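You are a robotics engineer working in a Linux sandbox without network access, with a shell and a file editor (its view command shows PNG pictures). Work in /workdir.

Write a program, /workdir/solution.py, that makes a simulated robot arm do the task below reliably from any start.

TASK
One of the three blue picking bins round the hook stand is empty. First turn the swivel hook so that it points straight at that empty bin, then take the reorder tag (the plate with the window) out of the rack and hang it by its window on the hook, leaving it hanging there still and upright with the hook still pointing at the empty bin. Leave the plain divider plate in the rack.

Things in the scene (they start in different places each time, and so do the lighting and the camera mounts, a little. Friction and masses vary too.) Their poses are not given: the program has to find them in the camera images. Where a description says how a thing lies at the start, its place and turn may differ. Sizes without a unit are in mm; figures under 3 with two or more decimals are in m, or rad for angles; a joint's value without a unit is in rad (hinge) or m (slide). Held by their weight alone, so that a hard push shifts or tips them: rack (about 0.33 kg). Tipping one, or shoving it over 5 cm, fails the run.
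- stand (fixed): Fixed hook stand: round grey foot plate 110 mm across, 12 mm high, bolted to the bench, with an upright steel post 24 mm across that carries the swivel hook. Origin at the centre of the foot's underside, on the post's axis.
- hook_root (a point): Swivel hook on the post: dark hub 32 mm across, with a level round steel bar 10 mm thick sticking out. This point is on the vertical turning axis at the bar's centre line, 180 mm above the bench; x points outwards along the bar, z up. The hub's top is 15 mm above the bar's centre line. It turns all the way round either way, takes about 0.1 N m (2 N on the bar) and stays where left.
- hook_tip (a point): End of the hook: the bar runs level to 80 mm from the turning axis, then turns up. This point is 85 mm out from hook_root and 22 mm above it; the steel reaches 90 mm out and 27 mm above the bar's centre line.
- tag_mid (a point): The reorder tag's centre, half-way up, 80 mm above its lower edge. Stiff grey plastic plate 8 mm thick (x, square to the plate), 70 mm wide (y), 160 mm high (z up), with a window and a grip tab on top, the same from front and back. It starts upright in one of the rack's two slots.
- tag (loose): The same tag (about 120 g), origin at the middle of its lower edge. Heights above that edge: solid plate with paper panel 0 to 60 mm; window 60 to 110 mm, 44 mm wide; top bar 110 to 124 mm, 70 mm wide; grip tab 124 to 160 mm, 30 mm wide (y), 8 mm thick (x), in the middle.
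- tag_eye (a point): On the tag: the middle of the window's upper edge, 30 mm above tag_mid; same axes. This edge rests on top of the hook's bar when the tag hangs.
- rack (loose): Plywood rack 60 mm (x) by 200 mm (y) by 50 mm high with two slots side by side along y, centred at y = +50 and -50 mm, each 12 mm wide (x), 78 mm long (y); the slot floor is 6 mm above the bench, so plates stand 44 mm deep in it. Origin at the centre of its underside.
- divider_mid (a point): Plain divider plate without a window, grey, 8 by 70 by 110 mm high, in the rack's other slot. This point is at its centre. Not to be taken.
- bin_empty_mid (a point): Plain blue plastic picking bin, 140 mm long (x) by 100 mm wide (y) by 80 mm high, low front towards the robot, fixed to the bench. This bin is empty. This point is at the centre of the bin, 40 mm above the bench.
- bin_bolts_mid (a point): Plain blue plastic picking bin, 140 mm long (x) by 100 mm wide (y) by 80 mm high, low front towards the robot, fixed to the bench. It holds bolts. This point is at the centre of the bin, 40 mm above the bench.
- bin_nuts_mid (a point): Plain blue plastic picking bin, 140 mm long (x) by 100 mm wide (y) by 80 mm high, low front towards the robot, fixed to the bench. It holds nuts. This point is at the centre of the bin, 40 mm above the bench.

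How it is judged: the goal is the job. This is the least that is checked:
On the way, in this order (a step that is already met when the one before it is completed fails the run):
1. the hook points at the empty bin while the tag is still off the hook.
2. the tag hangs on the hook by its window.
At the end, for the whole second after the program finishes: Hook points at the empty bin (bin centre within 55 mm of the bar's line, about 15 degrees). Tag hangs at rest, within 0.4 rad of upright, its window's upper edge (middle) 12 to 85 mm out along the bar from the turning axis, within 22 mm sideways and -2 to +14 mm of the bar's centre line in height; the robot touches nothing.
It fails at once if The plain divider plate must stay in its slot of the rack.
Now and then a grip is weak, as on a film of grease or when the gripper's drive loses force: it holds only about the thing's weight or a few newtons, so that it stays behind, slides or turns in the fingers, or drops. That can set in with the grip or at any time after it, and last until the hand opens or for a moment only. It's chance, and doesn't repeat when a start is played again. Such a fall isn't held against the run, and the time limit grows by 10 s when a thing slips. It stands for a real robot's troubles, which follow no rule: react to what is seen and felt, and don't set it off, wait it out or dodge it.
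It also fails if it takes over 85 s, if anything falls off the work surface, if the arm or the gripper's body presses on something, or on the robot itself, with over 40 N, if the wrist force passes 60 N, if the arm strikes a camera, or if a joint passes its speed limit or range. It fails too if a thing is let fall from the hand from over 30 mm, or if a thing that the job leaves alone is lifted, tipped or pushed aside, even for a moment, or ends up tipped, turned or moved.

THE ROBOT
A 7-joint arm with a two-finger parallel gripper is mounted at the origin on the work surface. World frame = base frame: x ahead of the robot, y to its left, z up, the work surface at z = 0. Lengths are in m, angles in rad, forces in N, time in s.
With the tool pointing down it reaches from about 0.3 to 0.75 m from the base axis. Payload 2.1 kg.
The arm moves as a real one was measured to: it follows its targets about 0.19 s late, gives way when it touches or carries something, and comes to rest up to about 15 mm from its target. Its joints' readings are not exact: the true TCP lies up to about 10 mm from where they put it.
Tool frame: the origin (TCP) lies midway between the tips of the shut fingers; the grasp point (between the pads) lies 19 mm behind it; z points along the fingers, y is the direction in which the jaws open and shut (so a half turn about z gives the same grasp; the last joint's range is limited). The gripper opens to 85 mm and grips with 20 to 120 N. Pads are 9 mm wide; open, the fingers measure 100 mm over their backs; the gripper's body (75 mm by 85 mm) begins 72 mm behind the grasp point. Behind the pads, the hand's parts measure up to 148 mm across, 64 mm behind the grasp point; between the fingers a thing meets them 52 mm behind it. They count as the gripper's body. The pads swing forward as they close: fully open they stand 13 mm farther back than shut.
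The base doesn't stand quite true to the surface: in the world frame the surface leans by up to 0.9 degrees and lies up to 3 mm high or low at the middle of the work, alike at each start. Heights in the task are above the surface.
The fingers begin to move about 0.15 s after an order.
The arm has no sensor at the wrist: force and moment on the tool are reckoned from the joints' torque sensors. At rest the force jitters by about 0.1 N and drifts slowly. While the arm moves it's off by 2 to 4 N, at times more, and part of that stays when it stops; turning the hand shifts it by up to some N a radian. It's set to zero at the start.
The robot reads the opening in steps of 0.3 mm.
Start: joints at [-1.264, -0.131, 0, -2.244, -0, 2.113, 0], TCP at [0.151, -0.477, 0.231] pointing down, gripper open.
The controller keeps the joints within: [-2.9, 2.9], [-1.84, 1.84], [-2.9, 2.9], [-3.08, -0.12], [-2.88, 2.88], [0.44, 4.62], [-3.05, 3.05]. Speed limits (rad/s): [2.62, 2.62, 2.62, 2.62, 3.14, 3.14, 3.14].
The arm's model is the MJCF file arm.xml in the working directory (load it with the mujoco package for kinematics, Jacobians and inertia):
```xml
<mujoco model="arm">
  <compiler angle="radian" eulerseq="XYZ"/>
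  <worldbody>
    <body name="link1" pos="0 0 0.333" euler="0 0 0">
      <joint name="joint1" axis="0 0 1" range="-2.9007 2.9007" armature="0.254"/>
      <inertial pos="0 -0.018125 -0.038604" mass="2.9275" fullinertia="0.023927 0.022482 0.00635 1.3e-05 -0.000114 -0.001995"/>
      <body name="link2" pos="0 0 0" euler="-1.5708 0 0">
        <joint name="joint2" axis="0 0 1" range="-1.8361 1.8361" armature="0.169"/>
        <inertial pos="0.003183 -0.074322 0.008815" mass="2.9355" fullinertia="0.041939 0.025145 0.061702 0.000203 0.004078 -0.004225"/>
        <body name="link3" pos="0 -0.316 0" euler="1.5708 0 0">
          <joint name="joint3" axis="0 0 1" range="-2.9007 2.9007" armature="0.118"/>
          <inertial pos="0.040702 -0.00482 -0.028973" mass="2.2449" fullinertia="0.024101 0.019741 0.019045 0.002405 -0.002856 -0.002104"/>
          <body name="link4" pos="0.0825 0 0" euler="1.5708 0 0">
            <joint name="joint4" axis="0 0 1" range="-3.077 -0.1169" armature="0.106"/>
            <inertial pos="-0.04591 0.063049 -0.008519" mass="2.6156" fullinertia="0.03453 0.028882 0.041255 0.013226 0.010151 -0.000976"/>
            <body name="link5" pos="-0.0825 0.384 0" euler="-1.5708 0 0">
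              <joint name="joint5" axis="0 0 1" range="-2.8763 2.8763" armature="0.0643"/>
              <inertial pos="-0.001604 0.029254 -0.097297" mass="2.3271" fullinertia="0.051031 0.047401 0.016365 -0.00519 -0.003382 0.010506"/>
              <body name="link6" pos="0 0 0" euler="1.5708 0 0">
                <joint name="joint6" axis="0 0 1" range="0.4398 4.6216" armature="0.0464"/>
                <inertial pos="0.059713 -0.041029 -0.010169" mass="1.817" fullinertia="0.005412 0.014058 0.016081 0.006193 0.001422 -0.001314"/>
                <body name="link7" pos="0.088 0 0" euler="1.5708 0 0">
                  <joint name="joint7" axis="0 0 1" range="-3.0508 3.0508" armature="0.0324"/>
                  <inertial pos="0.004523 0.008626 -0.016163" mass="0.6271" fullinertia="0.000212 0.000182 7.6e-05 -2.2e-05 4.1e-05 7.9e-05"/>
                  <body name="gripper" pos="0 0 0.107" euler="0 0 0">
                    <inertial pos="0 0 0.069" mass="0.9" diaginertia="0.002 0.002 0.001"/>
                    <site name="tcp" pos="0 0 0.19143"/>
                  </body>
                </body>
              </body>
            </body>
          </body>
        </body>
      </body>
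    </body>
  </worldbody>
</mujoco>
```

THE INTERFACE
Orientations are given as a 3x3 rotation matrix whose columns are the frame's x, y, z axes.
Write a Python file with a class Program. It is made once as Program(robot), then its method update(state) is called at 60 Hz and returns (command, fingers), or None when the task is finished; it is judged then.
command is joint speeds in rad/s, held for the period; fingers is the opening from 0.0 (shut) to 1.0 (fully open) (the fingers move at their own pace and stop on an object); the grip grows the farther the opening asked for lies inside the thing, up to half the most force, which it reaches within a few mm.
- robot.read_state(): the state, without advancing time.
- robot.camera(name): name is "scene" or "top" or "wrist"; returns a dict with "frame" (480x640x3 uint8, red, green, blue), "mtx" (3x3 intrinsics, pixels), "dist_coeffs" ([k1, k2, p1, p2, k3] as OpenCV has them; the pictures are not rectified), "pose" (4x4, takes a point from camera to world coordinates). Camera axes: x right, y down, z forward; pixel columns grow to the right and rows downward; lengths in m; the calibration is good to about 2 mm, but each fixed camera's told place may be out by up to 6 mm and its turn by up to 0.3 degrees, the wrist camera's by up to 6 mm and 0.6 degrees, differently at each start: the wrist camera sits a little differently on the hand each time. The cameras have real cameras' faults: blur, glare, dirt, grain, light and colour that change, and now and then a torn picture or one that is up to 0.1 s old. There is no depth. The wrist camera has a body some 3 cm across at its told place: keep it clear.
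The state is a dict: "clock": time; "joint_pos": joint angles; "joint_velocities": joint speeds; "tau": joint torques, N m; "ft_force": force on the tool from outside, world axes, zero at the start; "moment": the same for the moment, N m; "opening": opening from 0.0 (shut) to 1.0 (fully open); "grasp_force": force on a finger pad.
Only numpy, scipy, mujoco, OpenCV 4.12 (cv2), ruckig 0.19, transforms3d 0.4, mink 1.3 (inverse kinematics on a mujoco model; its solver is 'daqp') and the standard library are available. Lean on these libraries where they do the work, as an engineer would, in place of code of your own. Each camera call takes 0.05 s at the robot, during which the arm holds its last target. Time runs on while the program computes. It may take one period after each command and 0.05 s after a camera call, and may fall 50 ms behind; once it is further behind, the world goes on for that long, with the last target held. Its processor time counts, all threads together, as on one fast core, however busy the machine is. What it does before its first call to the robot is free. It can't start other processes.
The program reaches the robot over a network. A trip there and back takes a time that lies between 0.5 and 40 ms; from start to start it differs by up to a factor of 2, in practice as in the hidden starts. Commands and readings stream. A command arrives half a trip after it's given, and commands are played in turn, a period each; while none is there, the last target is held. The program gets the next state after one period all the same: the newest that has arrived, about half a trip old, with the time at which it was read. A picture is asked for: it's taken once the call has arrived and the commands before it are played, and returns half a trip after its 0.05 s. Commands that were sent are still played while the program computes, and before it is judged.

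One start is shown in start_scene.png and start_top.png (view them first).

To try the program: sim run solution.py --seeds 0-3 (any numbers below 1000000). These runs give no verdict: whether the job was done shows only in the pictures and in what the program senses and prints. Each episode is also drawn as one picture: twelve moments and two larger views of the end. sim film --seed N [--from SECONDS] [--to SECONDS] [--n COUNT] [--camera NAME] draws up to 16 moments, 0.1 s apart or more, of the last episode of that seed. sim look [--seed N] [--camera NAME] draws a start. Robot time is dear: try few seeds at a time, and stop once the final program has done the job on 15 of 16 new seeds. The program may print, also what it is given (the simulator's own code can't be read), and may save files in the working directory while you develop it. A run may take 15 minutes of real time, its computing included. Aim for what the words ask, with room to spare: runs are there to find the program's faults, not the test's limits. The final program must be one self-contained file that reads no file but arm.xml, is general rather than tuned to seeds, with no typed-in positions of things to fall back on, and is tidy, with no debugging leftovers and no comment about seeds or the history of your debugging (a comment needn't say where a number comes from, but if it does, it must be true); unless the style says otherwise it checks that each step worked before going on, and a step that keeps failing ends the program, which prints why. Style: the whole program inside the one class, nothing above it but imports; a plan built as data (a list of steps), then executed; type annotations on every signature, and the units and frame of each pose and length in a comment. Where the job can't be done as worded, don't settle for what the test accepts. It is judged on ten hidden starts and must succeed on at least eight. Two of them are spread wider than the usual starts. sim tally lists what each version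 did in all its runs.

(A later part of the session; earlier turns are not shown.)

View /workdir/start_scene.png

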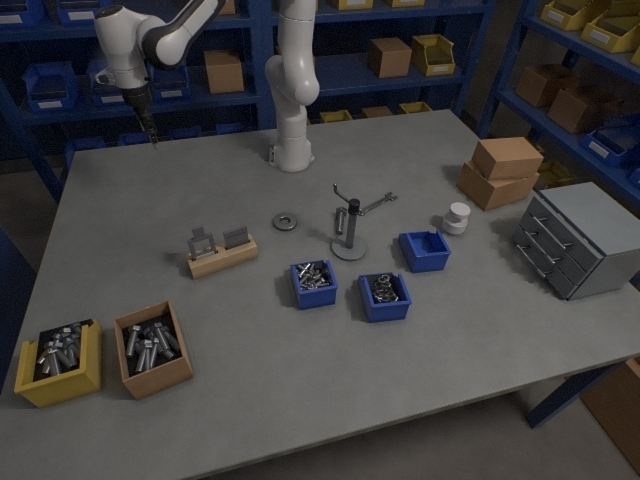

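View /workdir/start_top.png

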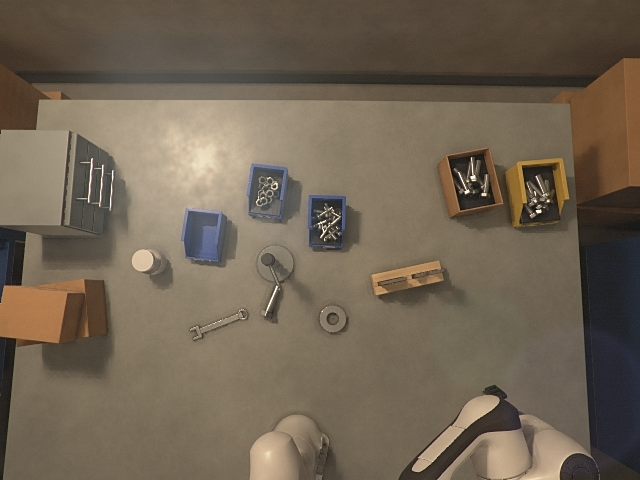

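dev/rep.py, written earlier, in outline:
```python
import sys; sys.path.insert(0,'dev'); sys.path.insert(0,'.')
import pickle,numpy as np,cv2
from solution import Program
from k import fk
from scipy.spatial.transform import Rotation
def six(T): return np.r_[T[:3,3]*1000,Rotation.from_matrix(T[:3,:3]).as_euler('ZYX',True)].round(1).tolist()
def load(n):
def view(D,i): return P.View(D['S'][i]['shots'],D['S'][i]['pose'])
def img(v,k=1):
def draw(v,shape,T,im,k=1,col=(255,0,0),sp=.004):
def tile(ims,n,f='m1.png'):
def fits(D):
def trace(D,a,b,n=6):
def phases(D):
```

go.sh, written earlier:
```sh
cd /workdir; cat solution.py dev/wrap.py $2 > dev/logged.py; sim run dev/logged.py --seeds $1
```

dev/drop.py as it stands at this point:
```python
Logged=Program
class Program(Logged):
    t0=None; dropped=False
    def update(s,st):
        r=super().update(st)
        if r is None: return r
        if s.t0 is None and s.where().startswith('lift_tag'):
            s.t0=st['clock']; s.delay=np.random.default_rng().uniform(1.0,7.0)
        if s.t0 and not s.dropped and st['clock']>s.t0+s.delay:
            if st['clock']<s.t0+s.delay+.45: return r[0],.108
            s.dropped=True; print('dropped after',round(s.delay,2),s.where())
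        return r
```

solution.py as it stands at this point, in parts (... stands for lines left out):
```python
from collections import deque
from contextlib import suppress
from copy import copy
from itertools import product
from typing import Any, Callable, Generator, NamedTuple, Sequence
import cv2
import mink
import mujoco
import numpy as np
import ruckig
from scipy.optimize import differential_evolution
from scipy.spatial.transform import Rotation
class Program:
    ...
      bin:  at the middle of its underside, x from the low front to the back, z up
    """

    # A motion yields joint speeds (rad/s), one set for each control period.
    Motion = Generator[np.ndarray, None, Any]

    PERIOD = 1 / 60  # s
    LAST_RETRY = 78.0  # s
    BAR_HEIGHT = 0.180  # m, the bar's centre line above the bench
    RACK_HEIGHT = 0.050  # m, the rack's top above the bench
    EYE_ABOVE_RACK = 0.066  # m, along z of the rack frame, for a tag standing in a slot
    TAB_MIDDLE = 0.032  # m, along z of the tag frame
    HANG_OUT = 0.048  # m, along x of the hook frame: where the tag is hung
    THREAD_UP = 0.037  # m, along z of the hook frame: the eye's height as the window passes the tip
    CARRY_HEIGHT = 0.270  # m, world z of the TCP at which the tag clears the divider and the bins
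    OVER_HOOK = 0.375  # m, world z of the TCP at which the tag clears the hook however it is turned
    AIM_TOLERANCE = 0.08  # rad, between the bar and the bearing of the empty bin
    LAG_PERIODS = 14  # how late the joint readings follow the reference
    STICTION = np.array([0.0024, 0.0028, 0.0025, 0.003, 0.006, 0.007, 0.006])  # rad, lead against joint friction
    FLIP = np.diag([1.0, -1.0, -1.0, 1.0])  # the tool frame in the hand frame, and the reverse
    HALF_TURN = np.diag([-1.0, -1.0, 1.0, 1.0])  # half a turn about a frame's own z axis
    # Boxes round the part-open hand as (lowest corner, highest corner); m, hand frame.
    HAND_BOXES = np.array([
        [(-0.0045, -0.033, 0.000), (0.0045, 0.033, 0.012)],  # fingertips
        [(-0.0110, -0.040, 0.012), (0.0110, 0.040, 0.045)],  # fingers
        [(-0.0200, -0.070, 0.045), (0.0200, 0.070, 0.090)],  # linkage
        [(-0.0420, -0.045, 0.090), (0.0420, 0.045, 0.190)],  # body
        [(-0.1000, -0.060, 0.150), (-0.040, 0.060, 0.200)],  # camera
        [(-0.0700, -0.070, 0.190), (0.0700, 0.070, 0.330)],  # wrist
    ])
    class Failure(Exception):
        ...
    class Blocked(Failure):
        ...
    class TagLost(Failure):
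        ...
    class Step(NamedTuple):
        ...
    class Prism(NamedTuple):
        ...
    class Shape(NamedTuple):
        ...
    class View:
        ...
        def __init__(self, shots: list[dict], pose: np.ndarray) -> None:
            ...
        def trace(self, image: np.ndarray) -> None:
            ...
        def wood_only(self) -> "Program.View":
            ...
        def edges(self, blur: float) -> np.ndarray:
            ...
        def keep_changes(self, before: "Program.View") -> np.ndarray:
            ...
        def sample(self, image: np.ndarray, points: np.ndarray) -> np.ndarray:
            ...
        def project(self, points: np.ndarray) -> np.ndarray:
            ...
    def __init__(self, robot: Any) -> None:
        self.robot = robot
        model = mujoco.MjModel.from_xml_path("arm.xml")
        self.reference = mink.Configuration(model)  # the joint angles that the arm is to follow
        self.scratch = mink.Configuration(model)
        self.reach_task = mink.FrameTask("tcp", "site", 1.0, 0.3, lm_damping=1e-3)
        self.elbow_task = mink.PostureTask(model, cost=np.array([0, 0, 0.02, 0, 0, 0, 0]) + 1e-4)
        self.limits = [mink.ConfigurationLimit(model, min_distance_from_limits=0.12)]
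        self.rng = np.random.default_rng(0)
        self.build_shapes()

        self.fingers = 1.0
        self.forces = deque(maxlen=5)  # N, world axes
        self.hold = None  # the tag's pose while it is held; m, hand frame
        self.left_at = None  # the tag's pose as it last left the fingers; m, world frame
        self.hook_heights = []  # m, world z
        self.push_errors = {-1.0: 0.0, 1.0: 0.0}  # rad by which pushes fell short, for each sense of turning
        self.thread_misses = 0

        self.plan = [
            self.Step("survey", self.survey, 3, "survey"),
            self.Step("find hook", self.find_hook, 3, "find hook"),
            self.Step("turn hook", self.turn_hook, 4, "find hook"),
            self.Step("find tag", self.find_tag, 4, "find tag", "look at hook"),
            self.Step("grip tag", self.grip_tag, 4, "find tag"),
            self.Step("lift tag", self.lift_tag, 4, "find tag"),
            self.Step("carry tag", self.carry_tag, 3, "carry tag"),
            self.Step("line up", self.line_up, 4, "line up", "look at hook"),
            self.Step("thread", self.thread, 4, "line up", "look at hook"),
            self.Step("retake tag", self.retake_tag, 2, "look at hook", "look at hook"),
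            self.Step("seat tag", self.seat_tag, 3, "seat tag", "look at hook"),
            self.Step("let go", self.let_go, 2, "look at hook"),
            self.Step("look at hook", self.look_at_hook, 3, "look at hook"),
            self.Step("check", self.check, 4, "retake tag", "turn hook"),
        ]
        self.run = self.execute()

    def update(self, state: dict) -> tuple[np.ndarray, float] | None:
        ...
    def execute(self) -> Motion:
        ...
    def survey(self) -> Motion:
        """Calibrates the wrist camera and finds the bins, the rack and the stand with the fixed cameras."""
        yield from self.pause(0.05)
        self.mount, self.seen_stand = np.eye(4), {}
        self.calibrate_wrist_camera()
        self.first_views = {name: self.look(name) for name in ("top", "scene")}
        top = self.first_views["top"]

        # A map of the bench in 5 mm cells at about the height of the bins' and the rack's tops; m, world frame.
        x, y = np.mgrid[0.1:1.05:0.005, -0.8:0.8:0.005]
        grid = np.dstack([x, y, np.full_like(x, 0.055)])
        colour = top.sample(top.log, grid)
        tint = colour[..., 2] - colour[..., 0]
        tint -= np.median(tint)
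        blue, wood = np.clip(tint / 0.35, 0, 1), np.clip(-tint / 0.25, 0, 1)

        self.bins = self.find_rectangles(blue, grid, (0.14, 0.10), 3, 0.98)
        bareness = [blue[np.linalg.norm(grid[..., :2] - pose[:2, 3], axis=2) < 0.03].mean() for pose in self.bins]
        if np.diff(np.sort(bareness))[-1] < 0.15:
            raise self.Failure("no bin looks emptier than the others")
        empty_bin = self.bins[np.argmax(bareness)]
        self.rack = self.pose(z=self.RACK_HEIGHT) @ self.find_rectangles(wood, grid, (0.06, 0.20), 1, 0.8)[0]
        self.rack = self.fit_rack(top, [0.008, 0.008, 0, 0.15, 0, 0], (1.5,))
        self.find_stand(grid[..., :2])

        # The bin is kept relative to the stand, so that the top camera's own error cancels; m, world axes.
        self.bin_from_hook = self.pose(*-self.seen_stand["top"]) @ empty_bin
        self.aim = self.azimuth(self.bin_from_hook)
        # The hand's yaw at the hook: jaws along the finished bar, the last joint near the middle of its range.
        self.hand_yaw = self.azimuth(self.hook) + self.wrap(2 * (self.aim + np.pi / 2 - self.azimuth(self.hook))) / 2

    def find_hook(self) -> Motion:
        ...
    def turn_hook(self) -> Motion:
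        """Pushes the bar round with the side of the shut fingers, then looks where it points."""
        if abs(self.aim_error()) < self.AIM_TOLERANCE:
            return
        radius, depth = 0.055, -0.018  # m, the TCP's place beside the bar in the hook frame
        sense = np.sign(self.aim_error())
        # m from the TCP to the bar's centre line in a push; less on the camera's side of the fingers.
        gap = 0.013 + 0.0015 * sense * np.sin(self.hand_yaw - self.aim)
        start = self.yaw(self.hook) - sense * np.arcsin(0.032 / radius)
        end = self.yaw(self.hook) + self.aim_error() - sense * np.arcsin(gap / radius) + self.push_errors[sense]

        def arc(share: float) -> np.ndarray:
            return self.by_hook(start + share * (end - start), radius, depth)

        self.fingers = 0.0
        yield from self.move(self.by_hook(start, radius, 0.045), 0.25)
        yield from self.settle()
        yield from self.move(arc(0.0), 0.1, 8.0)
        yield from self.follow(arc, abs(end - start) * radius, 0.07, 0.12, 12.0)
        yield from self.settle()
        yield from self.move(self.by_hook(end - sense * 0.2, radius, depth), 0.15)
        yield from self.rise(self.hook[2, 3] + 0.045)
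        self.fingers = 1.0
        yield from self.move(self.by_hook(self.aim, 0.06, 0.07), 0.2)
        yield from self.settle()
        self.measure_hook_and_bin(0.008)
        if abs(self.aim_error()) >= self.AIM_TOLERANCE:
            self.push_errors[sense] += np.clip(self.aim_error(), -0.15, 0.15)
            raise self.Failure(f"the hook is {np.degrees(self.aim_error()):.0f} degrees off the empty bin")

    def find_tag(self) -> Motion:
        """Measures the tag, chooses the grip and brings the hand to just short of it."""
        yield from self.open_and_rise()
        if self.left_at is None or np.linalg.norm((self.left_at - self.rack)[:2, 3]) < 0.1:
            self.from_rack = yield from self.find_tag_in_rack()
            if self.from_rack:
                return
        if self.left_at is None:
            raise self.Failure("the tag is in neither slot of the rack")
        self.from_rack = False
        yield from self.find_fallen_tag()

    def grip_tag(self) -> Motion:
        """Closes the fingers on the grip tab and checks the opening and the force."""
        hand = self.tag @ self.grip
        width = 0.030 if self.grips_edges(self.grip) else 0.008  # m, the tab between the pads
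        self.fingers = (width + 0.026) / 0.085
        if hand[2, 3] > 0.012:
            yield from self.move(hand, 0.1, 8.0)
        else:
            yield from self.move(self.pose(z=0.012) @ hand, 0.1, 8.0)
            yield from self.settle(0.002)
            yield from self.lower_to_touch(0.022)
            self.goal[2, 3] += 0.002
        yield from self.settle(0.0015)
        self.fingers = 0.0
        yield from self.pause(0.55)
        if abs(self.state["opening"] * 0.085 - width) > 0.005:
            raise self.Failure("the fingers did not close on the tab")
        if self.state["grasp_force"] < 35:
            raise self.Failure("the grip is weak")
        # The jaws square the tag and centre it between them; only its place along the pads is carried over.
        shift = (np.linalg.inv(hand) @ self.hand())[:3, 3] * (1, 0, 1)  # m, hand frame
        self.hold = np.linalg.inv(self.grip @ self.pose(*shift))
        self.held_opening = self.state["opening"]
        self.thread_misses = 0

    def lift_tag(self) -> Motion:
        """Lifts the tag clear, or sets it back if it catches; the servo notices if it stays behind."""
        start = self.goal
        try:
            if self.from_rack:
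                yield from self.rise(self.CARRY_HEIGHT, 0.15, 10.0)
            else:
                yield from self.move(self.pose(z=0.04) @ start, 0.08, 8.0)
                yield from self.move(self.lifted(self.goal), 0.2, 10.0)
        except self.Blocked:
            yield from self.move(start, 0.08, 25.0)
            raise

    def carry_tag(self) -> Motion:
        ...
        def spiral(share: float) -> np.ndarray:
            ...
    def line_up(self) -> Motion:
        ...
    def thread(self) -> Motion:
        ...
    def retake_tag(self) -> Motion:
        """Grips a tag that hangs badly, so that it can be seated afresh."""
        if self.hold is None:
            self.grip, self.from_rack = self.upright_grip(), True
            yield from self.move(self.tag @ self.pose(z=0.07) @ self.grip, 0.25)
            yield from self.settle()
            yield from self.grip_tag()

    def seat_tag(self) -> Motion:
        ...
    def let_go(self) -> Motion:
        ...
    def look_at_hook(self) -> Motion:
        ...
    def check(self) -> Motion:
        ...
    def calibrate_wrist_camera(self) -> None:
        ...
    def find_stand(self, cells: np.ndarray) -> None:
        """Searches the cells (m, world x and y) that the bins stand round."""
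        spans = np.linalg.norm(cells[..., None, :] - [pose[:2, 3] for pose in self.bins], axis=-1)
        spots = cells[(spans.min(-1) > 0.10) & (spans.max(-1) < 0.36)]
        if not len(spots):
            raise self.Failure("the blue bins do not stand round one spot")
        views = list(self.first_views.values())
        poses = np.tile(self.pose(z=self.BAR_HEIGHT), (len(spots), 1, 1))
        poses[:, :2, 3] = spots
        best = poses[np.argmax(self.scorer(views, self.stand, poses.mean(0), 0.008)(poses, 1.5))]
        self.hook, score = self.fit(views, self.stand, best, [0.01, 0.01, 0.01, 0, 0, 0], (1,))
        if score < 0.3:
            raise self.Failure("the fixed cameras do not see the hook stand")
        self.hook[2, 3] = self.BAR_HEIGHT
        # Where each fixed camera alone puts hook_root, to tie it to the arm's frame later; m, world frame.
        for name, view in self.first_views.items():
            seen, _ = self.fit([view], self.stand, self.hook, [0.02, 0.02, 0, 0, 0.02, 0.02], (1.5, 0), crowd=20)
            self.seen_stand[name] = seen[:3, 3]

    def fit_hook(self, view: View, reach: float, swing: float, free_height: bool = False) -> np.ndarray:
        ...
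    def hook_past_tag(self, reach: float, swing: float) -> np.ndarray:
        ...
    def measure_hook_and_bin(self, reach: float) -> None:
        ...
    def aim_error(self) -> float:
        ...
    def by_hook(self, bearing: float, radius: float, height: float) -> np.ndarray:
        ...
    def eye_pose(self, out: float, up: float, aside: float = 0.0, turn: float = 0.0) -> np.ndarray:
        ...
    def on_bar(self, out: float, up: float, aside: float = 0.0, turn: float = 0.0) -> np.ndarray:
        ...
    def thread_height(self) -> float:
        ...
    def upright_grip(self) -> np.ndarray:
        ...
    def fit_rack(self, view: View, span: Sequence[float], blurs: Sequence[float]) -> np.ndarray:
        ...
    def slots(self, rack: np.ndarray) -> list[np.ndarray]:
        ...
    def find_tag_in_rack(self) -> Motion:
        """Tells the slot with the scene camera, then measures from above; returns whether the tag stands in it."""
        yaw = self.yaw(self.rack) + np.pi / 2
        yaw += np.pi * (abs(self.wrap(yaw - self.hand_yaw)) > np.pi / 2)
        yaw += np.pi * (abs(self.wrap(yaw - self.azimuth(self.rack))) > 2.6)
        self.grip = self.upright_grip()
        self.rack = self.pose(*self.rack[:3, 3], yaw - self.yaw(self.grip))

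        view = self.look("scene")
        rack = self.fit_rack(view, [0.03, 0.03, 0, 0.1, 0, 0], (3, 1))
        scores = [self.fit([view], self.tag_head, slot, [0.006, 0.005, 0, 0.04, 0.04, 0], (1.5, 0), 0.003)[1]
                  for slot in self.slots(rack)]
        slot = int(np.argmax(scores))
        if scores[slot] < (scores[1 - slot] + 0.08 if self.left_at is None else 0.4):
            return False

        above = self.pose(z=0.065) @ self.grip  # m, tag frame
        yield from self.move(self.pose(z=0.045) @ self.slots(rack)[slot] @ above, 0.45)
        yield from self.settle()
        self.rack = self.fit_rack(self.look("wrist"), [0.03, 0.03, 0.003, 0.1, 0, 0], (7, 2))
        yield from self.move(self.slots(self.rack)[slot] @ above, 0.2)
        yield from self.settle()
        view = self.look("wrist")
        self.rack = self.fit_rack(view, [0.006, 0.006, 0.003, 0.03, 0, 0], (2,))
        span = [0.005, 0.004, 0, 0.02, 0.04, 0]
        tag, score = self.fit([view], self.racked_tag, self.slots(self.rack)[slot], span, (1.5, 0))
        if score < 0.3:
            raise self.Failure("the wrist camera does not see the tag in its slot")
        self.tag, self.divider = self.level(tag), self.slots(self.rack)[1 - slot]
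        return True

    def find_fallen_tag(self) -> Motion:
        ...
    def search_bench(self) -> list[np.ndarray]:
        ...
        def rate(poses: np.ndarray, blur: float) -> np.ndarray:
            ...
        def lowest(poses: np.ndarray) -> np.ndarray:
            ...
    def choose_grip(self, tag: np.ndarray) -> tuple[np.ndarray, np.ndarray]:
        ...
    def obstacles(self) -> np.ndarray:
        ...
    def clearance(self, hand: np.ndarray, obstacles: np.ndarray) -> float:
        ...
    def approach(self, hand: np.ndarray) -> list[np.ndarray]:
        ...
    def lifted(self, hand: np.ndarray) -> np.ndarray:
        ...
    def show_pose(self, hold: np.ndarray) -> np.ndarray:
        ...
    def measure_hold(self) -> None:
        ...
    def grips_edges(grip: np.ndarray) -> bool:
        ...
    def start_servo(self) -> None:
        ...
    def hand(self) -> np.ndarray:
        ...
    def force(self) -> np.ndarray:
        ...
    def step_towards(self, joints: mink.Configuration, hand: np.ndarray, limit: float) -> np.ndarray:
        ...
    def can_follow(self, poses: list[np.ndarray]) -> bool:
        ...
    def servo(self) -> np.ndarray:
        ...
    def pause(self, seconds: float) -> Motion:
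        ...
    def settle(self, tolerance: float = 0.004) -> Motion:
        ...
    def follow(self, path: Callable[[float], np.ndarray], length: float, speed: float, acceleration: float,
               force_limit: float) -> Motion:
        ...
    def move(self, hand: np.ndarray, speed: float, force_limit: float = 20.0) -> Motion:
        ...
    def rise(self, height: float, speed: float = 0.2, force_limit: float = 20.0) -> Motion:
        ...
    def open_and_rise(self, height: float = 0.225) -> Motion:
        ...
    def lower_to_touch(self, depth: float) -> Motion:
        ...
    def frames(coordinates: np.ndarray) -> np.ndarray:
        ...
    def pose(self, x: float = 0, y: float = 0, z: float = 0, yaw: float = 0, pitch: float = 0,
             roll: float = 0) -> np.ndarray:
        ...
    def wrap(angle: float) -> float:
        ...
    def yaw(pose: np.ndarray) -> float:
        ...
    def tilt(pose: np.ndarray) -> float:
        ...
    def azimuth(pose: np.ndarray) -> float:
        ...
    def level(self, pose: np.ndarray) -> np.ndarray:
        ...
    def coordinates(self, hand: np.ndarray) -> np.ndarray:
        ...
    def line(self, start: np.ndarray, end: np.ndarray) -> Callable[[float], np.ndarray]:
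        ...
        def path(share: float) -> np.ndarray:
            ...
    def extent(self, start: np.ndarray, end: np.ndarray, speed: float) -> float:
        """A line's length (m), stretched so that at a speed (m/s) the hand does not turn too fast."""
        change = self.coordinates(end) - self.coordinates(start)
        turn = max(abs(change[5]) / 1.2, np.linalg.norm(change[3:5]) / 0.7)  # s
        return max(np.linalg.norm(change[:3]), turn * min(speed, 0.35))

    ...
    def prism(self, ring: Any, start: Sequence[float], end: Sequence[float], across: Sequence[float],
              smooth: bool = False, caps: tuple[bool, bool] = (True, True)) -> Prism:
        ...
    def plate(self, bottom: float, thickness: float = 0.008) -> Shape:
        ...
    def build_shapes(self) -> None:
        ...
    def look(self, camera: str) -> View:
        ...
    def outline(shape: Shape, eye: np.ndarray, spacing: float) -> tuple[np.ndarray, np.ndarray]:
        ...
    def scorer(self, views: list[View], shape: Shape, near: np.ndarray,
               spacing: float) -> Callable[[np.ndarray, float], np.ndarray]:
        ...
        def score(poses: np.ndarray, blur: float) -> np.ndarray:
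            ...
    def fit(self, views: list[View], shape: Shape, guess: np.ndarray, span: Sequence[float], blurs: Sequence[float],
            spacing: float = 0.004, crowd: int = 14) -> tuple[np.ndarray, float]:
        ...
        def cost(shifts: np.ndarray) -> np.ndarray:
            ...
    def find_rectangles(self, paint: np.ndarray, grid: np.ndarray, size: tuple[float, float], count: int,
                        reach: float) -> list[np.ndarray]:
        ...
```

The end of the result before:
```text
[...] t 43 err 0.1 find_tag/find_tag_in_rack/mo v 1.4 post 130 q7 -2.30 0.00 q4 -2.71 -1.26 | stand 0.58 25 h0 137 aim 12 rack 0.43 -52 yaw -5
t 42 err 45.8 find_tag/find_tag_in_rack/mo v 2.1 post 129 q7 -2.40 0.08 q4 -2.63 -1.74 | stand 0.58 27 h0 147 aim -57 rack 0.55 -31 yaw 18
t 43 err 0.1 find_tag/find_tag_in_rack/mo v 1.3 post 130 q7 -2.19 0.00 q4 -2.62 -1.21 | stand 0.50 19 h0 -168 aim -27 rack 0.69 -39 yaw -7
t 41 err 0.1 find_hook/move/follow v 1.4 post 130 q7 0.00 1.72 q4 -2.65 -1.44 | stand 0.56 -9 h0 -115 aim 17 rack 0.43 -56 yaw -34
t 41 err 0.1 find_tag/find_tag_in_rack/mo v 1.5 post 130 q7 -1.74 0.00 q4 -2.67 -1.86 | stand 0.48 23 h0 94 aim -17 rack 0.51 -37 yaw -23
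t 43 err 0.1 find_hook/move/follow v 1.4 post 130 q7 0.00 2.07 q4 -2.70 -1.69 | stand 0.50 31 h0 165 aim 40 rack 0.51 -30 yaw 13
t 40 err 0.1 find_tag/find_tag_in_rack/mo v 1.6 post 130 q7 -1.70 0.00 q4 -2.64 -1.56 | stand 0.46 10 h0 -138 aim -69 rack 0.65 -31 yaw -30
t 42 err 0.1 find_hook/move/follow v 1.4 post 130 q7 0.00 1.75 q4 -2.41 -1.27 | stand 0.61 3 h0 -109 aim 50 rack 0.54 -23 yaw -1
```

```bash
cd /workdir && cat > dev/ed.py <<'E'
s=open('solution.py').read()
def rep(a,b,n=1):
    global s
    assert s.count(a)==n,(s.count(a),a)
    s=s.replace(a,b)
rep('''        turn = max(abs(change[5]) / 1.2, np.linalg.norm(change[3:5]) / 0.7)  # s
        return max(np.linalg.norm(change[:3]), turn * min(speed, 0.35))
''','''        spin = max(abs(change[5]), abs(change[5] - self.azimuth(end) + self.azimuth(start)))  # rad, hand or last joint
        return max(np.linalg.norm(change[:3]), speed * spin / 1.35, speed * np.linalg.norm(change[3:5]) / 0.8)
''')
open('solution.py','w').write(s)
E
python dev/ed.py; awk 'length>120{print FILENAME": "FNR": "length}' solution.py
OMP_NUM_THREADS=1 timeout 1500 python dev/mock.py 0 36 | grep -v Done | awk '$4>1 || $7>1.75'
sed -e 's/uniform(1.0,7.0)/uniform(0.0,0.6)/' -e 's/+.45/+.9/' dev/drop.py > dev/drop2.py; bash dev/go.sh 30-31 dev/drop2.py
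```

```text
scene [ 1.2681 -0.2992  0.9089] top [ 0.4303 -0.0651  1.2913]
t 46 err 0.1 find_tag/find_tag_in_rack/mo v 1.8 post 130 q7 -1.90 2.07 q4 -2.72 -1.43 | stand 0.61 21 h0 -105 aim 80 rack 0.42 -58 yaw -34
t 43 err 0.1 carry_tag/follow v 1.8 post 130 q7 -0.05 0.97 q4 -2.40 -0.62 | stand 0.58 -19 h0 -166 aim 67 rack 0.72 -52 yaw 37
t 44 err 1.0 carry_tag/follow v 1.8 post 130 q7 -1.93 1.37 q4 -2.67 -1.48 | stand 0.47 -6 h0 -141 aim 71 rack 0.69 -44 yaw -21
seed 30: ran (40.99 s, 1.98 s of it while the program computed)
  peaks (forces smoothed over 0.04 s; joint_speed as a share of its limit): {'wrist_N': 4.33, 'joint_speed': 0.43}
  printed:
      WEAK at 17.07 lift_tag/rise/move/follow 14.4
    dropped after 0.16 lift_tag/rise/move/follow
    18.0 s, lift tag: the tag has left the fingers.
      WEAK at 22.46 lift_tag/rise/move/follow 43.2
      hold [0.0, -2.6, 5.8, 0.0, 0.0, -1.1] 0.57
      touch [47.9, 0.2, 3.9, -0.1, -0.1, -0.1]
      hang [48.0, -2.7, -1.9, -0.5, 0.6, -0.3] 0.7
    Done: the tag hangs still; the hook is 0.2 degrees off the bin.
    data/r_132238.pkl
seed 31: ran (38.59 s, 2.09 s of it while the program computed)
  peaks (forces smoothed over 0.04 s; joint_speed as a share of its limit): {'wrist_N': 4.73, 'joint_speed': 0.44}
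  printed:
      WEAK at 17.11 lift_tag/rise/move/follow 14.3
    dropped after 0.45 carry_tag/follow
    18.0 s, carry tag: the tag has left the fingers.
      hold [0.0, 5.4, 1.9, 0.0, 0.0, -0.9] 0.72
      WEAK at 27.02 line_up/settle 21.0
      touch [47.7, 0.0, 7.7, -0.2, -0.1, 0.1]
      hang [49.5, 1.2, -0.4, 0.1, 0.2, -1.7] 0.75
    Done: the tag hangs still; the hook is 3.8 degrees off the bin.
    data/r_968874.pkl
seed 30 drawn, picture: /workdir/pics/film_52_30.png
seed 31 drawn, picture: /workdir/pics/film_52_31.png
2 run
```

```bash
cd /workdir && OMP_NUM_THREADS=1 timeout 300 python -c "
import sys; sys.path.insert(0,'dev')
from rep import *
for n in '889001 132238 968874 374332 967271 449850'.split():
    D=load(n);L=D['L']
    for i in range(1,len(L)):
        if L[i]['w'].startswith('lift_tag') and L[i-1]['w'].startswith('grip'):
            print(n,' '.join('%.0f'%l['st']['grasp_force'] for l in L[i-16:i+1:2]),'|',' '.join('%.0f'%l['st']['grasp_force'] for l in L[i+1:i+30:2]))
D=load('968874');trace(D,26.8,27.5,2)
" | cut -c1-200
```

```text
889001 0 0 56 59 59 59 59 59 59 | 59 59 59 41 37 35 35 35 35 35 35 35 35 35 35
889001 0 0 41 61 61 61 61 61 61 | 61 61 61 61 61 61 61 61 61 61 61 60 60 60 61
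132238 0 0 55 59 59 59 59 59 59 | 59 59 59 59 59 59 59 59 59 59 0 0 0 0 0
132238 0 0 56 59 59 59 59 59 59 | 59 59 59 43 39 37 37 37 37 37 37 37 37 37 37
968874 0 0 55 59 59 59 59 59 59 | 59 59 59 59 59 59 59 59 59 59 59 59 59 59 59
968874 0 0 54 59 59 59 59 59 59 | 59 59 59 59 59 59 59 59 59 59 59 59 59 59 59
374332 0 0 55 59 59 59 59 59 59 | 59 59 59 59 59 59 59 59 59 59 59 59 59 59 59
967271 0 0 53 60 59 59 59 59 59 | 59 59 59 59 59 59 59 59 59 59 59 59 59 59 59
449850 0 0 55 59 59 59 59 59 59 | 59 59 59 59 59 59 59 59 59 59 59 59 59 59 59
26.82 line_up/settle [611. -58. 231.] [ 3.1 -0.4 -2.3] [-6.  -1.7 -1.1] [-0.1   0.38 -0.02] 0.00 0.072 58.6
26.85 line_up/settle [611. -58. 231.] [ 2.8 -0.3 -1.9] [-6.4 -1.7 -1.3] [-0.09  0.4  -0.01] 0.00 0.072 58.6
26.88 line_up/settle [611. -58. 231.] [ 2.6 -0.3 -1.4] [-6.4 -1.8 -1.5] [-0.08  0.37 -0.01] 0.00 0.072 58.6
26.92 line_up/settle [611. -58. 231.] [ 2.6 -0.3 -0.8] [-6.3 -1.5 -1.6] [-0.08  0.34 -0.03] 0.00 0.072 58.6
26.95 line_up/settle [611. -58. 231.] [ 2.7 -0.3 -0.2] [-6.5 -1.1 -2. ] [ 0.11  0.4  -0.03] 0.00 0.072 58.8
26.98 line_up/settle [611. -58. 231.] [ 2.7 -0.3  0.3] [-6.1 -1.4 -2.1] [-0.02  0.29 -0.03] 0.00 0.072 58.8
27.02 line_up/settle [611. -58. 231.] [ 2.8 -0.3  0.6] [-6.  -1.2 -2.1] [-0.04  0.25 -0.07] 0.00 0.085 21.0
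27.05 line_up/settle [611. -58. 231.] [ 2.8 -0.3  0.7] [-6.1 -1.  -1.9] [-0.04  0.24 -0.07] 0.00 0.089 11.2
27.08 line_up/settle [611. -58. 231.] [ 2.8 -0.3  0.7] [-5.8 -1.1 -3. ] [-0.02  0.23 -0.06] 0.00 0.068 60.0
27.12 line_up/settle [611. -58. 231.] [ 2.6 -0.2  0.5] [-6.1 -1.2 -2.2] [-0.04  0.29 -0.06] 0.00 0.068 63.6
27.15 line_up/settle [611. -58. 231.] [ 2.4 -0.2  0.2] [-5.7 -1.2 -2.2] [-0.03  0.23 -0.05] 0.00 0.068 63.6
27.18 line_up/settle [611. -58. 231.] [ 2.1 -0.2 -0.1] [-5.6 -1.3 -2.3] [-0.05  0.26 -0.04] 0.00 0.068 63.6
27.22 line_up/settle [611. -58. 231.] [ 1.8 -0.2 -0.4] [-5.5 -1.3 -2.3] [-0.05  0.27 -0.03] 0.00 0.068 63.6
27.25 line_up/settle [611. -58. 231.] [ 1.7 -0.1 -0.7] [-5.5 -1.5 -2.4] [-0.06  0.25 -0.01] 0.00 0.068 63.6
27.28 line_up/settle [611. -58. 231.] [ 1.5 -0.2 -0.8] [-5.1 -1.6 -2.2] [-0.07  0.25  0.01] 0.00 0.068 63.7
27.32 line_up/settle [611. -58. 231.] [ 1.5 -0.2 -0.8] [-5.2 -1.6 -2.1] [-0.07  0.26  0.  ] 0.00 0.068 63.7
27.35 thread/move/follow [611. -58. 231.] [ 1.5 -0.1 -0.8] [-5.1 -1.7 -2.2] [-0.07  0.23  0.  ] 0.00 0.068 63.7
27.38 thread/move/follow [611. -58. 231.] [ 1.6 -0.2 -0.8] [-5.2 -1.5 -2.1] [-0.07  0.23  0.01] 0.00 0.068 63.7
27.42 thread/move/follow [610. -58. 231.] [ 1.6 -0.3 -0.8] [-5.3 -1.7 -2.2] [-0.08  0.25  0.  ] 0.00 0.068 63.7
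27.45 thread/move/follow [610. -58. 231.] [ 1.8 -0.6 -0.8] [-5.2 -1.7 -2.1] [-0.07  0.25 -0.  ] 0.00 0.068 63.7
27.48 thread/move/follow [610. -57. 231.] [ 2.1 -1.  -0.8] [-5.2 -1.6 -2.1] [-0.07  0.27  0.01] 0.00 0.068 63.7
```

```bash
cd /workdir && OMP_NUM_THREADS=1 timeout 300 python -c "
import sys; sys.path.insert(0,'dev')
from rep import *
D=load('132238');trace(D,22.2,22.7,2);trace(D,22.7,33,20)
i=[i for i,l in enumerate(D['L']) if l['w'].startswith('seat_tag/lower')][-1]
print(' '.join('%.1f'%l['st']['ft_force'][2] for l in D['L'][i-30:i+20]))
import glob
for f in sorted(glob.glob('data/r_*.pkl')):
    D=pickle.load(open(f,'rb'));L=D['L']
    g=[l['st']['grasp_force'] for l in L if l['w'].startswith(('carry','line_up','thread'))]
    if g: print(f[7:13],np.percentile(g,[0,10,50,100]).round(),end='; ')
" | cut -c1-2000
```

```text
22.23 grip_tag/pause [ 473. -351.  126.] [ 0.2 -0.1  1. ] [-0.6 -0.1  1.6] [-0.06 -0.12  0.09] 0.00 0.075 59.2
22.26 grip_tag/pause [ 473. -351.  126.] [ 0.2 -0.   1. ] [-0.7  0.5  1.5] [-0.05 -0.1   0.08] 0.00 0.075 59.2
22.29 grip_tag/pause [ 473. -351.  126.] [ 0.2 -0.1  1. ] [-0.9  0.3  1.2] [-0.02 -0.11  0.08] 0.00 0.075 59.2
22.32 grip_tag/pause [ 473. -351.  126.] [ 0.2 -0.1  1. ] [-0.9  0.4  1.1] [-0.12 -0.19  0.07] 0.00 0.075 59.3
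22.36 lift_tag/rise/move/follow [ 473. -351.  126.] [ 0.2 -0.1  1. ] [-0.6  0.1  0.9] [-0.1  -0.22  0.08] 0.00 0.075 59.3
22.39 lift_tag/rise/move/follow [ 473. -351.  126.] [ 0.2 -0.1  0.8] [-0.6  0.3  1. ] [-0.11 -0.23  0.1 ] 0.00 0.075 59.3
22.43 lift_tag/rise/move/follow [ 473. -351.  127.] [ 0.2 -0.1  0.2] [-0.8  0.2  1. ] [-0.1  -0.2   0.09] 0.00 0.075 59.3
22.46 lift_tag/rise/move/follow [ 473. -351.  128.] [ 0.2 -0.  -0.9] [-1.   0.2  2.5] [-0.06 -0.07  0.04] 0.00 0.078 43.2
22.49 lift_tag/rise/move/follow [ 473. -351.  130.] [ 0.2 -0.  -2.7] [-0.7 -0.   1. ] [-0.09 -0.12  0.05] 0.00 0.082 38.6
22.52 lift_tag/rise/move/follow [ 473. -351.  132.] [ 0.2 -0.  -5.1] [-0.8 -0.   0.3] [-0.09 -0.14  0.05] 0.00 0.082 37.4
22.56 lift_tag/rise/move/follow [ 473. -351.  135.] [ 0.2 -0.  -8.2] [-0.9  0.1  0.4] [-0.07 -0.14  0.06] 0.00 0.082 37.0
22.59 lift_tag/rise/move/follow [ 473. -351.  139.] [  0.3  -0.1 -11.8] [-0.9  0.3 -0.9] [-0.02 -0.14  0.03] 0.00 0.082 36.9
22.62 lift_tag/rise/move/follow [ 473. -351.  143.] [  0.5  -0.2 -15.9] [-0.8  0.3 -1.3] [-0.01 -0.12  0.04] 0.00 0.082 36.9
22.66 lift_tag/rise/move/follow [ 473. -351.  148.] [  0.9  -0.5 -20.1] [-1.   0.4 -1.6] [-0.02 -0.07  0.04] 0.00 0.082 36.9
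22.69 lift_tag/rise/move/follow [ 473. -351.  153.] [  1.5  -1.  -23.9] [-1.2  0.7 -2.2] [-0.04 -0.04  0.1 ] 0.00 0.082 36.9
22.93 lift_tag/rise/move/follow [ 473. -351.  188.] [  2.2  -1.7 -33.7] [-1.7  0.4 -1.2] [-0.08  0.05  0.13] 0.00 0.082 36.9
23.26 lift_tag/rise/move/follow [ 473. -351.  238.] [  1.6  -1.3 -28.8] [-1.1  0.2 -1.9] [ 0.01  0.14 -0.01] 0.00 0.082 36.9
23.59 lift_tag/rise/move/follow [ 473. -351.  270.] [  2.3  -1.8 -15.3] [-1.   0.4 -0.9] [-0.04  0.    0.07] 0.00 0.082 36.9
23.93 carry_tag/follow [ 474. -338.  270.] [  0.8 -12.9  -1.9] [-1.6 -0.7 -1.6] [-0.02  0.04 -0.07] 0.00 0.082 36.9
24.26 carry_tag/follow [ 451. -270.  269.] [ 24.2 -46.3  -3.3] [-0.3  0.2 -2.6] [-0.17  0.05  0.2 ] 0.00 0.082 36.9
24.59 carry_tag/follow [ 401. -192.  269.] [ 35.9 -47.    2.3] [ 1.1  1.  -1.7] [-0.09  0.17  0.16] 0.00 0.082 36.9
24.93 carry_tag/follow [ 360. -108.  268.] [ 26.3 -49.1  -1. ] [ 1.8 -0.8 -0.8] [ 0.03  0.04 -0.2 ] 0.00 0.082 36.9
25.26 carry_tag/follow [345. -16. 267.] [  9.3 -52.9  -0.8] [-0.8 -0.4 -1.2] [ 0.03  0.   -0.08] 0.00 0.082 36.9
25.59 carry_tag/follow [370.  73. 266.] [-18.5 -51.    0.5] [-1.  1. -1.] [-0.02  0.    0.16] 0.00 0.082 36.9
25.93 carry_tag/follow [435. 137. 266.] [-46.1 -36.    3.2] [-2.6  2.  -1.3] [-0.05  0.07  0.32] 0.00 0.082 36.9
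26.26 carry_tag/follow [521. 154. 265.] [-53.8  -6.7  -0.2] [-1.8  0.9 -0.2] [ 0.06 -0.29  0.15] 0.00 0.082 36.9
26.59 carry_tag/follow [555. 146. 265.] [-15.8   4.4  -4.1] [ 0.5  2.4 -2.1] [-0.16 -0.01  0.44] 0.00 0.082 36.9
26.93 line_up/settle [555. 146. 265.] [ 0.6 -0.3 -1.6] [-1.5  0.9 -0.9] [-0.01 -0.14  0.21] 0.00 0.082 36.9
27.51 line_up/move/follow [554. 144. 262.] [0.9 1.4 1.3] [-1.6  0.8 -0.9] [-0.05 -0.17  0.23] 0.00 0.082 36.9
27.84 line_up/move/follow [551. 135. 248.] [ 1.8  6.7 10.5] [-1.9  0.9  0.3] [ 0.1  -0.32  0.29] 0.00 0.082 36.9
28.18 line_up/move/follow [547. 126. 234.] [3.1 5.5 7.1] [-0.9 -0.3 -0.2] [ 0.2  -0.19  0.11] 0.00 0.082 36.9
28.51 line_up/settle [547. 124. 232.] [2.2 1.3 0.2] [-2.3 -0.5  0.3] [ 0.27 -0.24  0.37] 0.00 0.082 36.9
28.84 line_up/settle [547. 124. 232.] [ 2.1  0.9 -0.7] [-2.2 -1.7 -0.3] [ 0.28 -0.2   0.27] 0.00 0.082 36.9
29.18 thread/move/follow [546. 123. 232.] [ 1.9  1.7 -0.5] [-2.3 -1.6 -0.7] [ 0.19 -0.15  0.27] 0.00 0.082 36.9
29.51 thread/move/follow [541. 107. 232.] [ 5.6 10.8 -0.8] [-2.3  0.3 -1.2] [ 0.03 -0.15  0.41] 0.00 0.082 36.9
29.84 thread/move/follow [534.  89. 232.] [ 5.9 11.5 -0.2] [-3.5 -0.9 -1.3] [ 0.03 -0.22  0.57] 0.00 0.082 36.9
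30.18 thread/move/follow [527.  71. 232.] [ 5.1 10.4 -0.3] [-3.3 -1.  -1.4] [ 0.04 -0.19  0.52] 0.00 0.082 36.9
30.51 seat_tag/move/follow [526.  69. 232.] [1.1 2.  0. ] [-2.5 -0.2 -0.6] [ 0.08 -0.18  0.42] 0.00 0.082 36.9
31.08 seat_tag/move/follow [527.  69. 232.] [ 0.2  1.  -0.2] [-2.2 -0.4 -0.8] [ 0.1  -0.16  0.37] 0.00 0.082 36.9
31.42 seat_tag/lower_to_touch/lower_to_touch [527.  69. 225.] [-1.4  0.4  3. ] [-1.6 -0.3 -0. ] [ 0.24 -0.17  0.25] 0.00 0.082 36.9
31.75 seat_tag/lower_to_touch/lower_to_touch [527.  69. 218.] [-1.9  0.3  5.3] [-1.3 -0.3  0.2] [ 0.24 -0.15  0.18] 0.00 0.082 36.9
32.08 seat_tag/lower_to_touch/lower_to_touch [527.  69. 212.] [-1.3  0.3  4.4] [-2.6 -0.3 -1.4] [ 0.01 -0.14  0.41] 0.00 0.082 36.9
32.42 seat_tag/lower_to_touch/lower_to_touch [527.  69. 205.] [-1.3  0.2  4.9] [-2.9 -0.8 -0.9] [ 0.09 -0.17  0.45] 0.00 0.082 36.9
32.75 seat_tag/lower_to_touch/lower_to_touch [527.  69. 198.] [-1.   0.2  4.6] [-3.  -1.1 -0.4] [ 0.24 -0.23  0.43] 0.00 0.082 36.9
-0.8 -0.6 -0.7 -0.7 -0.6 -0.5 -0.5 -0.4 -0.4 -0.7 -0.5 -0.6 -0.4 -0.6 -0.2 -0.4 -0.4 -0.3 -0.2 1.4 3.4 3.0 2.6 2.1 2.1 2.6 2.5 2.9 3.1 3.3 3.3 3.6 3.6 3.7 3.7 4.1 0.7 -1.1 -0.0 -0.2 -1.4 -1.5 -1.4 -0.7 -0.0 0.3 0.1 0.1 0.1 0.2
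032527 [59. 59. 59. 59.]; 074064 [59. 59. 59. 59.]; 132238 [37. 37. 37. 37.]; 147751 [59. 59. 59. 59.]; 224075 [ 0. 59. 59. 59.]; 226848 [59. 59. 59. 59.]; 241014 [59. 59. 59. 59.]; 374332 [59. 59. 59. 59.]; 449850 [59. 59. 59. 59.]; 460580 [ 0.  0.  0. 59.]; 478318 [59. 59. 59. 59.]; 494044 [59. 59. 59. 59.]; 498884 [ 0.  0. 59. 59.]; 536425 [ 0.  0. 59. 59.]; 551410 [59. 59. 59. 59.]; 586054 [59. 59. 59. 59.]; 745598 [59. 59. 59. 59.]; 780814 [ 0.  0. 14. 64.]; 791180 [13. 59. 59. 64.]; 830746 [59. 59. 59. 59.]; 858568 [59. 59. 59. 59.]; 883452 [ 0.  0. 59. 59.]; 889001 [ 0. 35. 60. 61.]; 898911 [ 0. 59. 59. 62.]; 904984 [ 0.  0. 59. 59.]; 937535 [59. 59. 59. 59.]; 967271 [ 0.  0.  0. 59.]; 968651 [ 6. 60. 65. 65.]; 968874 [ 0. 59. 59. 64.]; 983792 [59. 59. 59. 59.]; 988151 [59. 59. 59. 59.];
```

```bash
cd /workdir && cat > dev/ed.py <<'E'
s=open('solution.py').read()
def rep(a,b,n=1):
    global s
    assert s.count(a)==n,(s.count(a),a)
    s=s.replace(a,b)
rep('''        """Lifts the tag clear, or sets it back if it catches; the servo notices if it stays behind."""
        start = self.goal
        try:
            if self.from_rack:
                yield from self.rise(self.CARRY_HEIGHT, 0.15, 10.0)
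            else:
                yield from self.move(self.pose(z=0.04) @ start, 0.08, 8.0)
                yield from self.move(self.lifted(self.goal), 0.2, 10.0)
''','''        """Lifts the tag clear; sets it back if it catches, or if the grip gives way while it is barely up."""
        start = self.goal
        try:
            for speeds in self.rise(self.CARRY_HEIGHT if self.from_rack else start[2, 3] + 0.04, 0.15, 10.0):
                yield speeds
                risen = self.goal[2, 3] - start[2, 3]  # m, world z
                if self.state["grasp_force"] < self.FIRM_GRIP and risen < 0.025:
                    yield from self.settle()
                    yield from self.lower_to_touch(risen)
                    raise self.Failure("the grip has gone weak")
            if not self.from_rack:
                yield from self.move(self.lifted(self.goal), 0.2, 10.0)
''')
rep('''self.state["grasp_force"] < 35:''','''self.state["grasp_force"] < self.FIRM_GRIP:''')
rep('''        yield from self.pause(0.55)
''','''        yield from self.pause(0.6)
''')
rep('''    LAG_PERIODS = 14''','''    FIRM_GRIP = 45.0  # N on a pad, three quarters of what the shut order gives
    LAG_PERIODS = 14''')
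rep("LAST_RETRY = 78.0  # s","LAST_RETRY = 76.0  # s, after which a failed step is not tried again")
rep('''        self.fingers = 1.0
        self.forces = deque(maxlen=5)  # N, world axes
        self.hold = None  # the tag's pose while it is held; m, hand frame
        self.left_at = None  # the tag's pose as it last left the fingers; m, world frame
        self.hook_heights = []  # m, world z
''','''        self.state = {}
        self.fingers = 1.0
        self.forces = deque(maxlen=5)  # N, world axes

        # What the steps find out.
        self.mount = np.eye(4)  # the wrist camera's true pose; m, its told frame
        self.first_views = {}  # the fixed cameras' pictures of the untouched scene
        self.seen_stand = {}  # where each fixed camera alone puts hook_root; m, world frame
        self.hook = self.rack = self.tag = self.divider = None  # poses; m, world frame
        self.hook_heights = []  # m, world z
        self.bins = []  # poses as the top camera has them; m, world frame
        self.bin_from_hook = None  # the empty bin's pose; m, world axes from the top camera's hook_root
        self.aim = 0.0  # the empty bin's bearing from the hook; rad about world z
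        self.hand_yaw = 0.0  # the hand's yaw at the hook; rad about world z
        self.grip = None  # the hand's pose for gripping; m, tag frame
        self.from_rack = True  # whether the tag is taken upright and from straight above
        self.hold = None  # the tag's pose while it is held; m, hand frame
        self.held_opening = 0.0
        self.left_at = None  # the tag's pose as it last left the fingers; m, world frame
''')
rep('''        # Where each fixed camera alone puts hook_root, to tie it to the arm's frame later; m, world frame.
''','')
rep('''        # The bin is kept relative to the stand, so that the top camera's own error cancels; m, world axes.''','''        # The bin is kept relative to the stand, so that the top camera's own error cancels.''')
rep('''        # The hand's yaw at the hook: jaws along the finished bar, the last joint near the middle of its range.''','''        # Jaws along the finished bar, and the last joint near the middle of its range.''')
s=s.replace("self.from_rack","self.upright")
open('solution.py','w').write(s)
E
python dev/ed.py; awk 'length>120{print FILENAME": "FNR": "length}' solution.py
cat > dev/weak.py <<'E'
Logged=Program
class Program(Logged):
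    t0=None; over=False
    def update(s,st):
        if s.t0 is None and s.where().startswith('lift_tag'): s.t0=st['clock']
        if s.t0 and s.where().startswith('find_tag'): s.over=True
        if s.t0 and not s.over and st['clock']>s.t0+.3: st=dict(st,grasp_force=30.)
        return super().update(st)
E
bash dev/go.sh 32 dev/weak.py
```

```text
seed 32: ran (41.32 s, 2.03 s of it while the program computed)
  peaks (forces smoothed over 0.04 s; joint_speed as a share of its limit): {'wrist_N': 5.32, 'joint_speed': 0.32}
  printed:
      WEAK at 17.57 lift_tag/settle 30.0
      touch [-65.6, -265.3, -62.6, 7.3, 0.2, 0.1]
    19.2 s, lift tag: the grip has gone weak.
      hold [0.0, 1.7, 1.7, 0.0, 0.0, -0.6] 0.74
      touch [47.3, 0.0, 5.8, 0.1, 0.0, 0.0]
      hang [48.8, -2.1, 7.6, -0.6, -1.0, -0.8] 0.78
    Done: the tag hangs still; the hook is 3.1 degrees off the bin.
    data/r_349324.pkl
seed 32 drawn, picture: /workdir/pics/film_53_32.png
1 run
```

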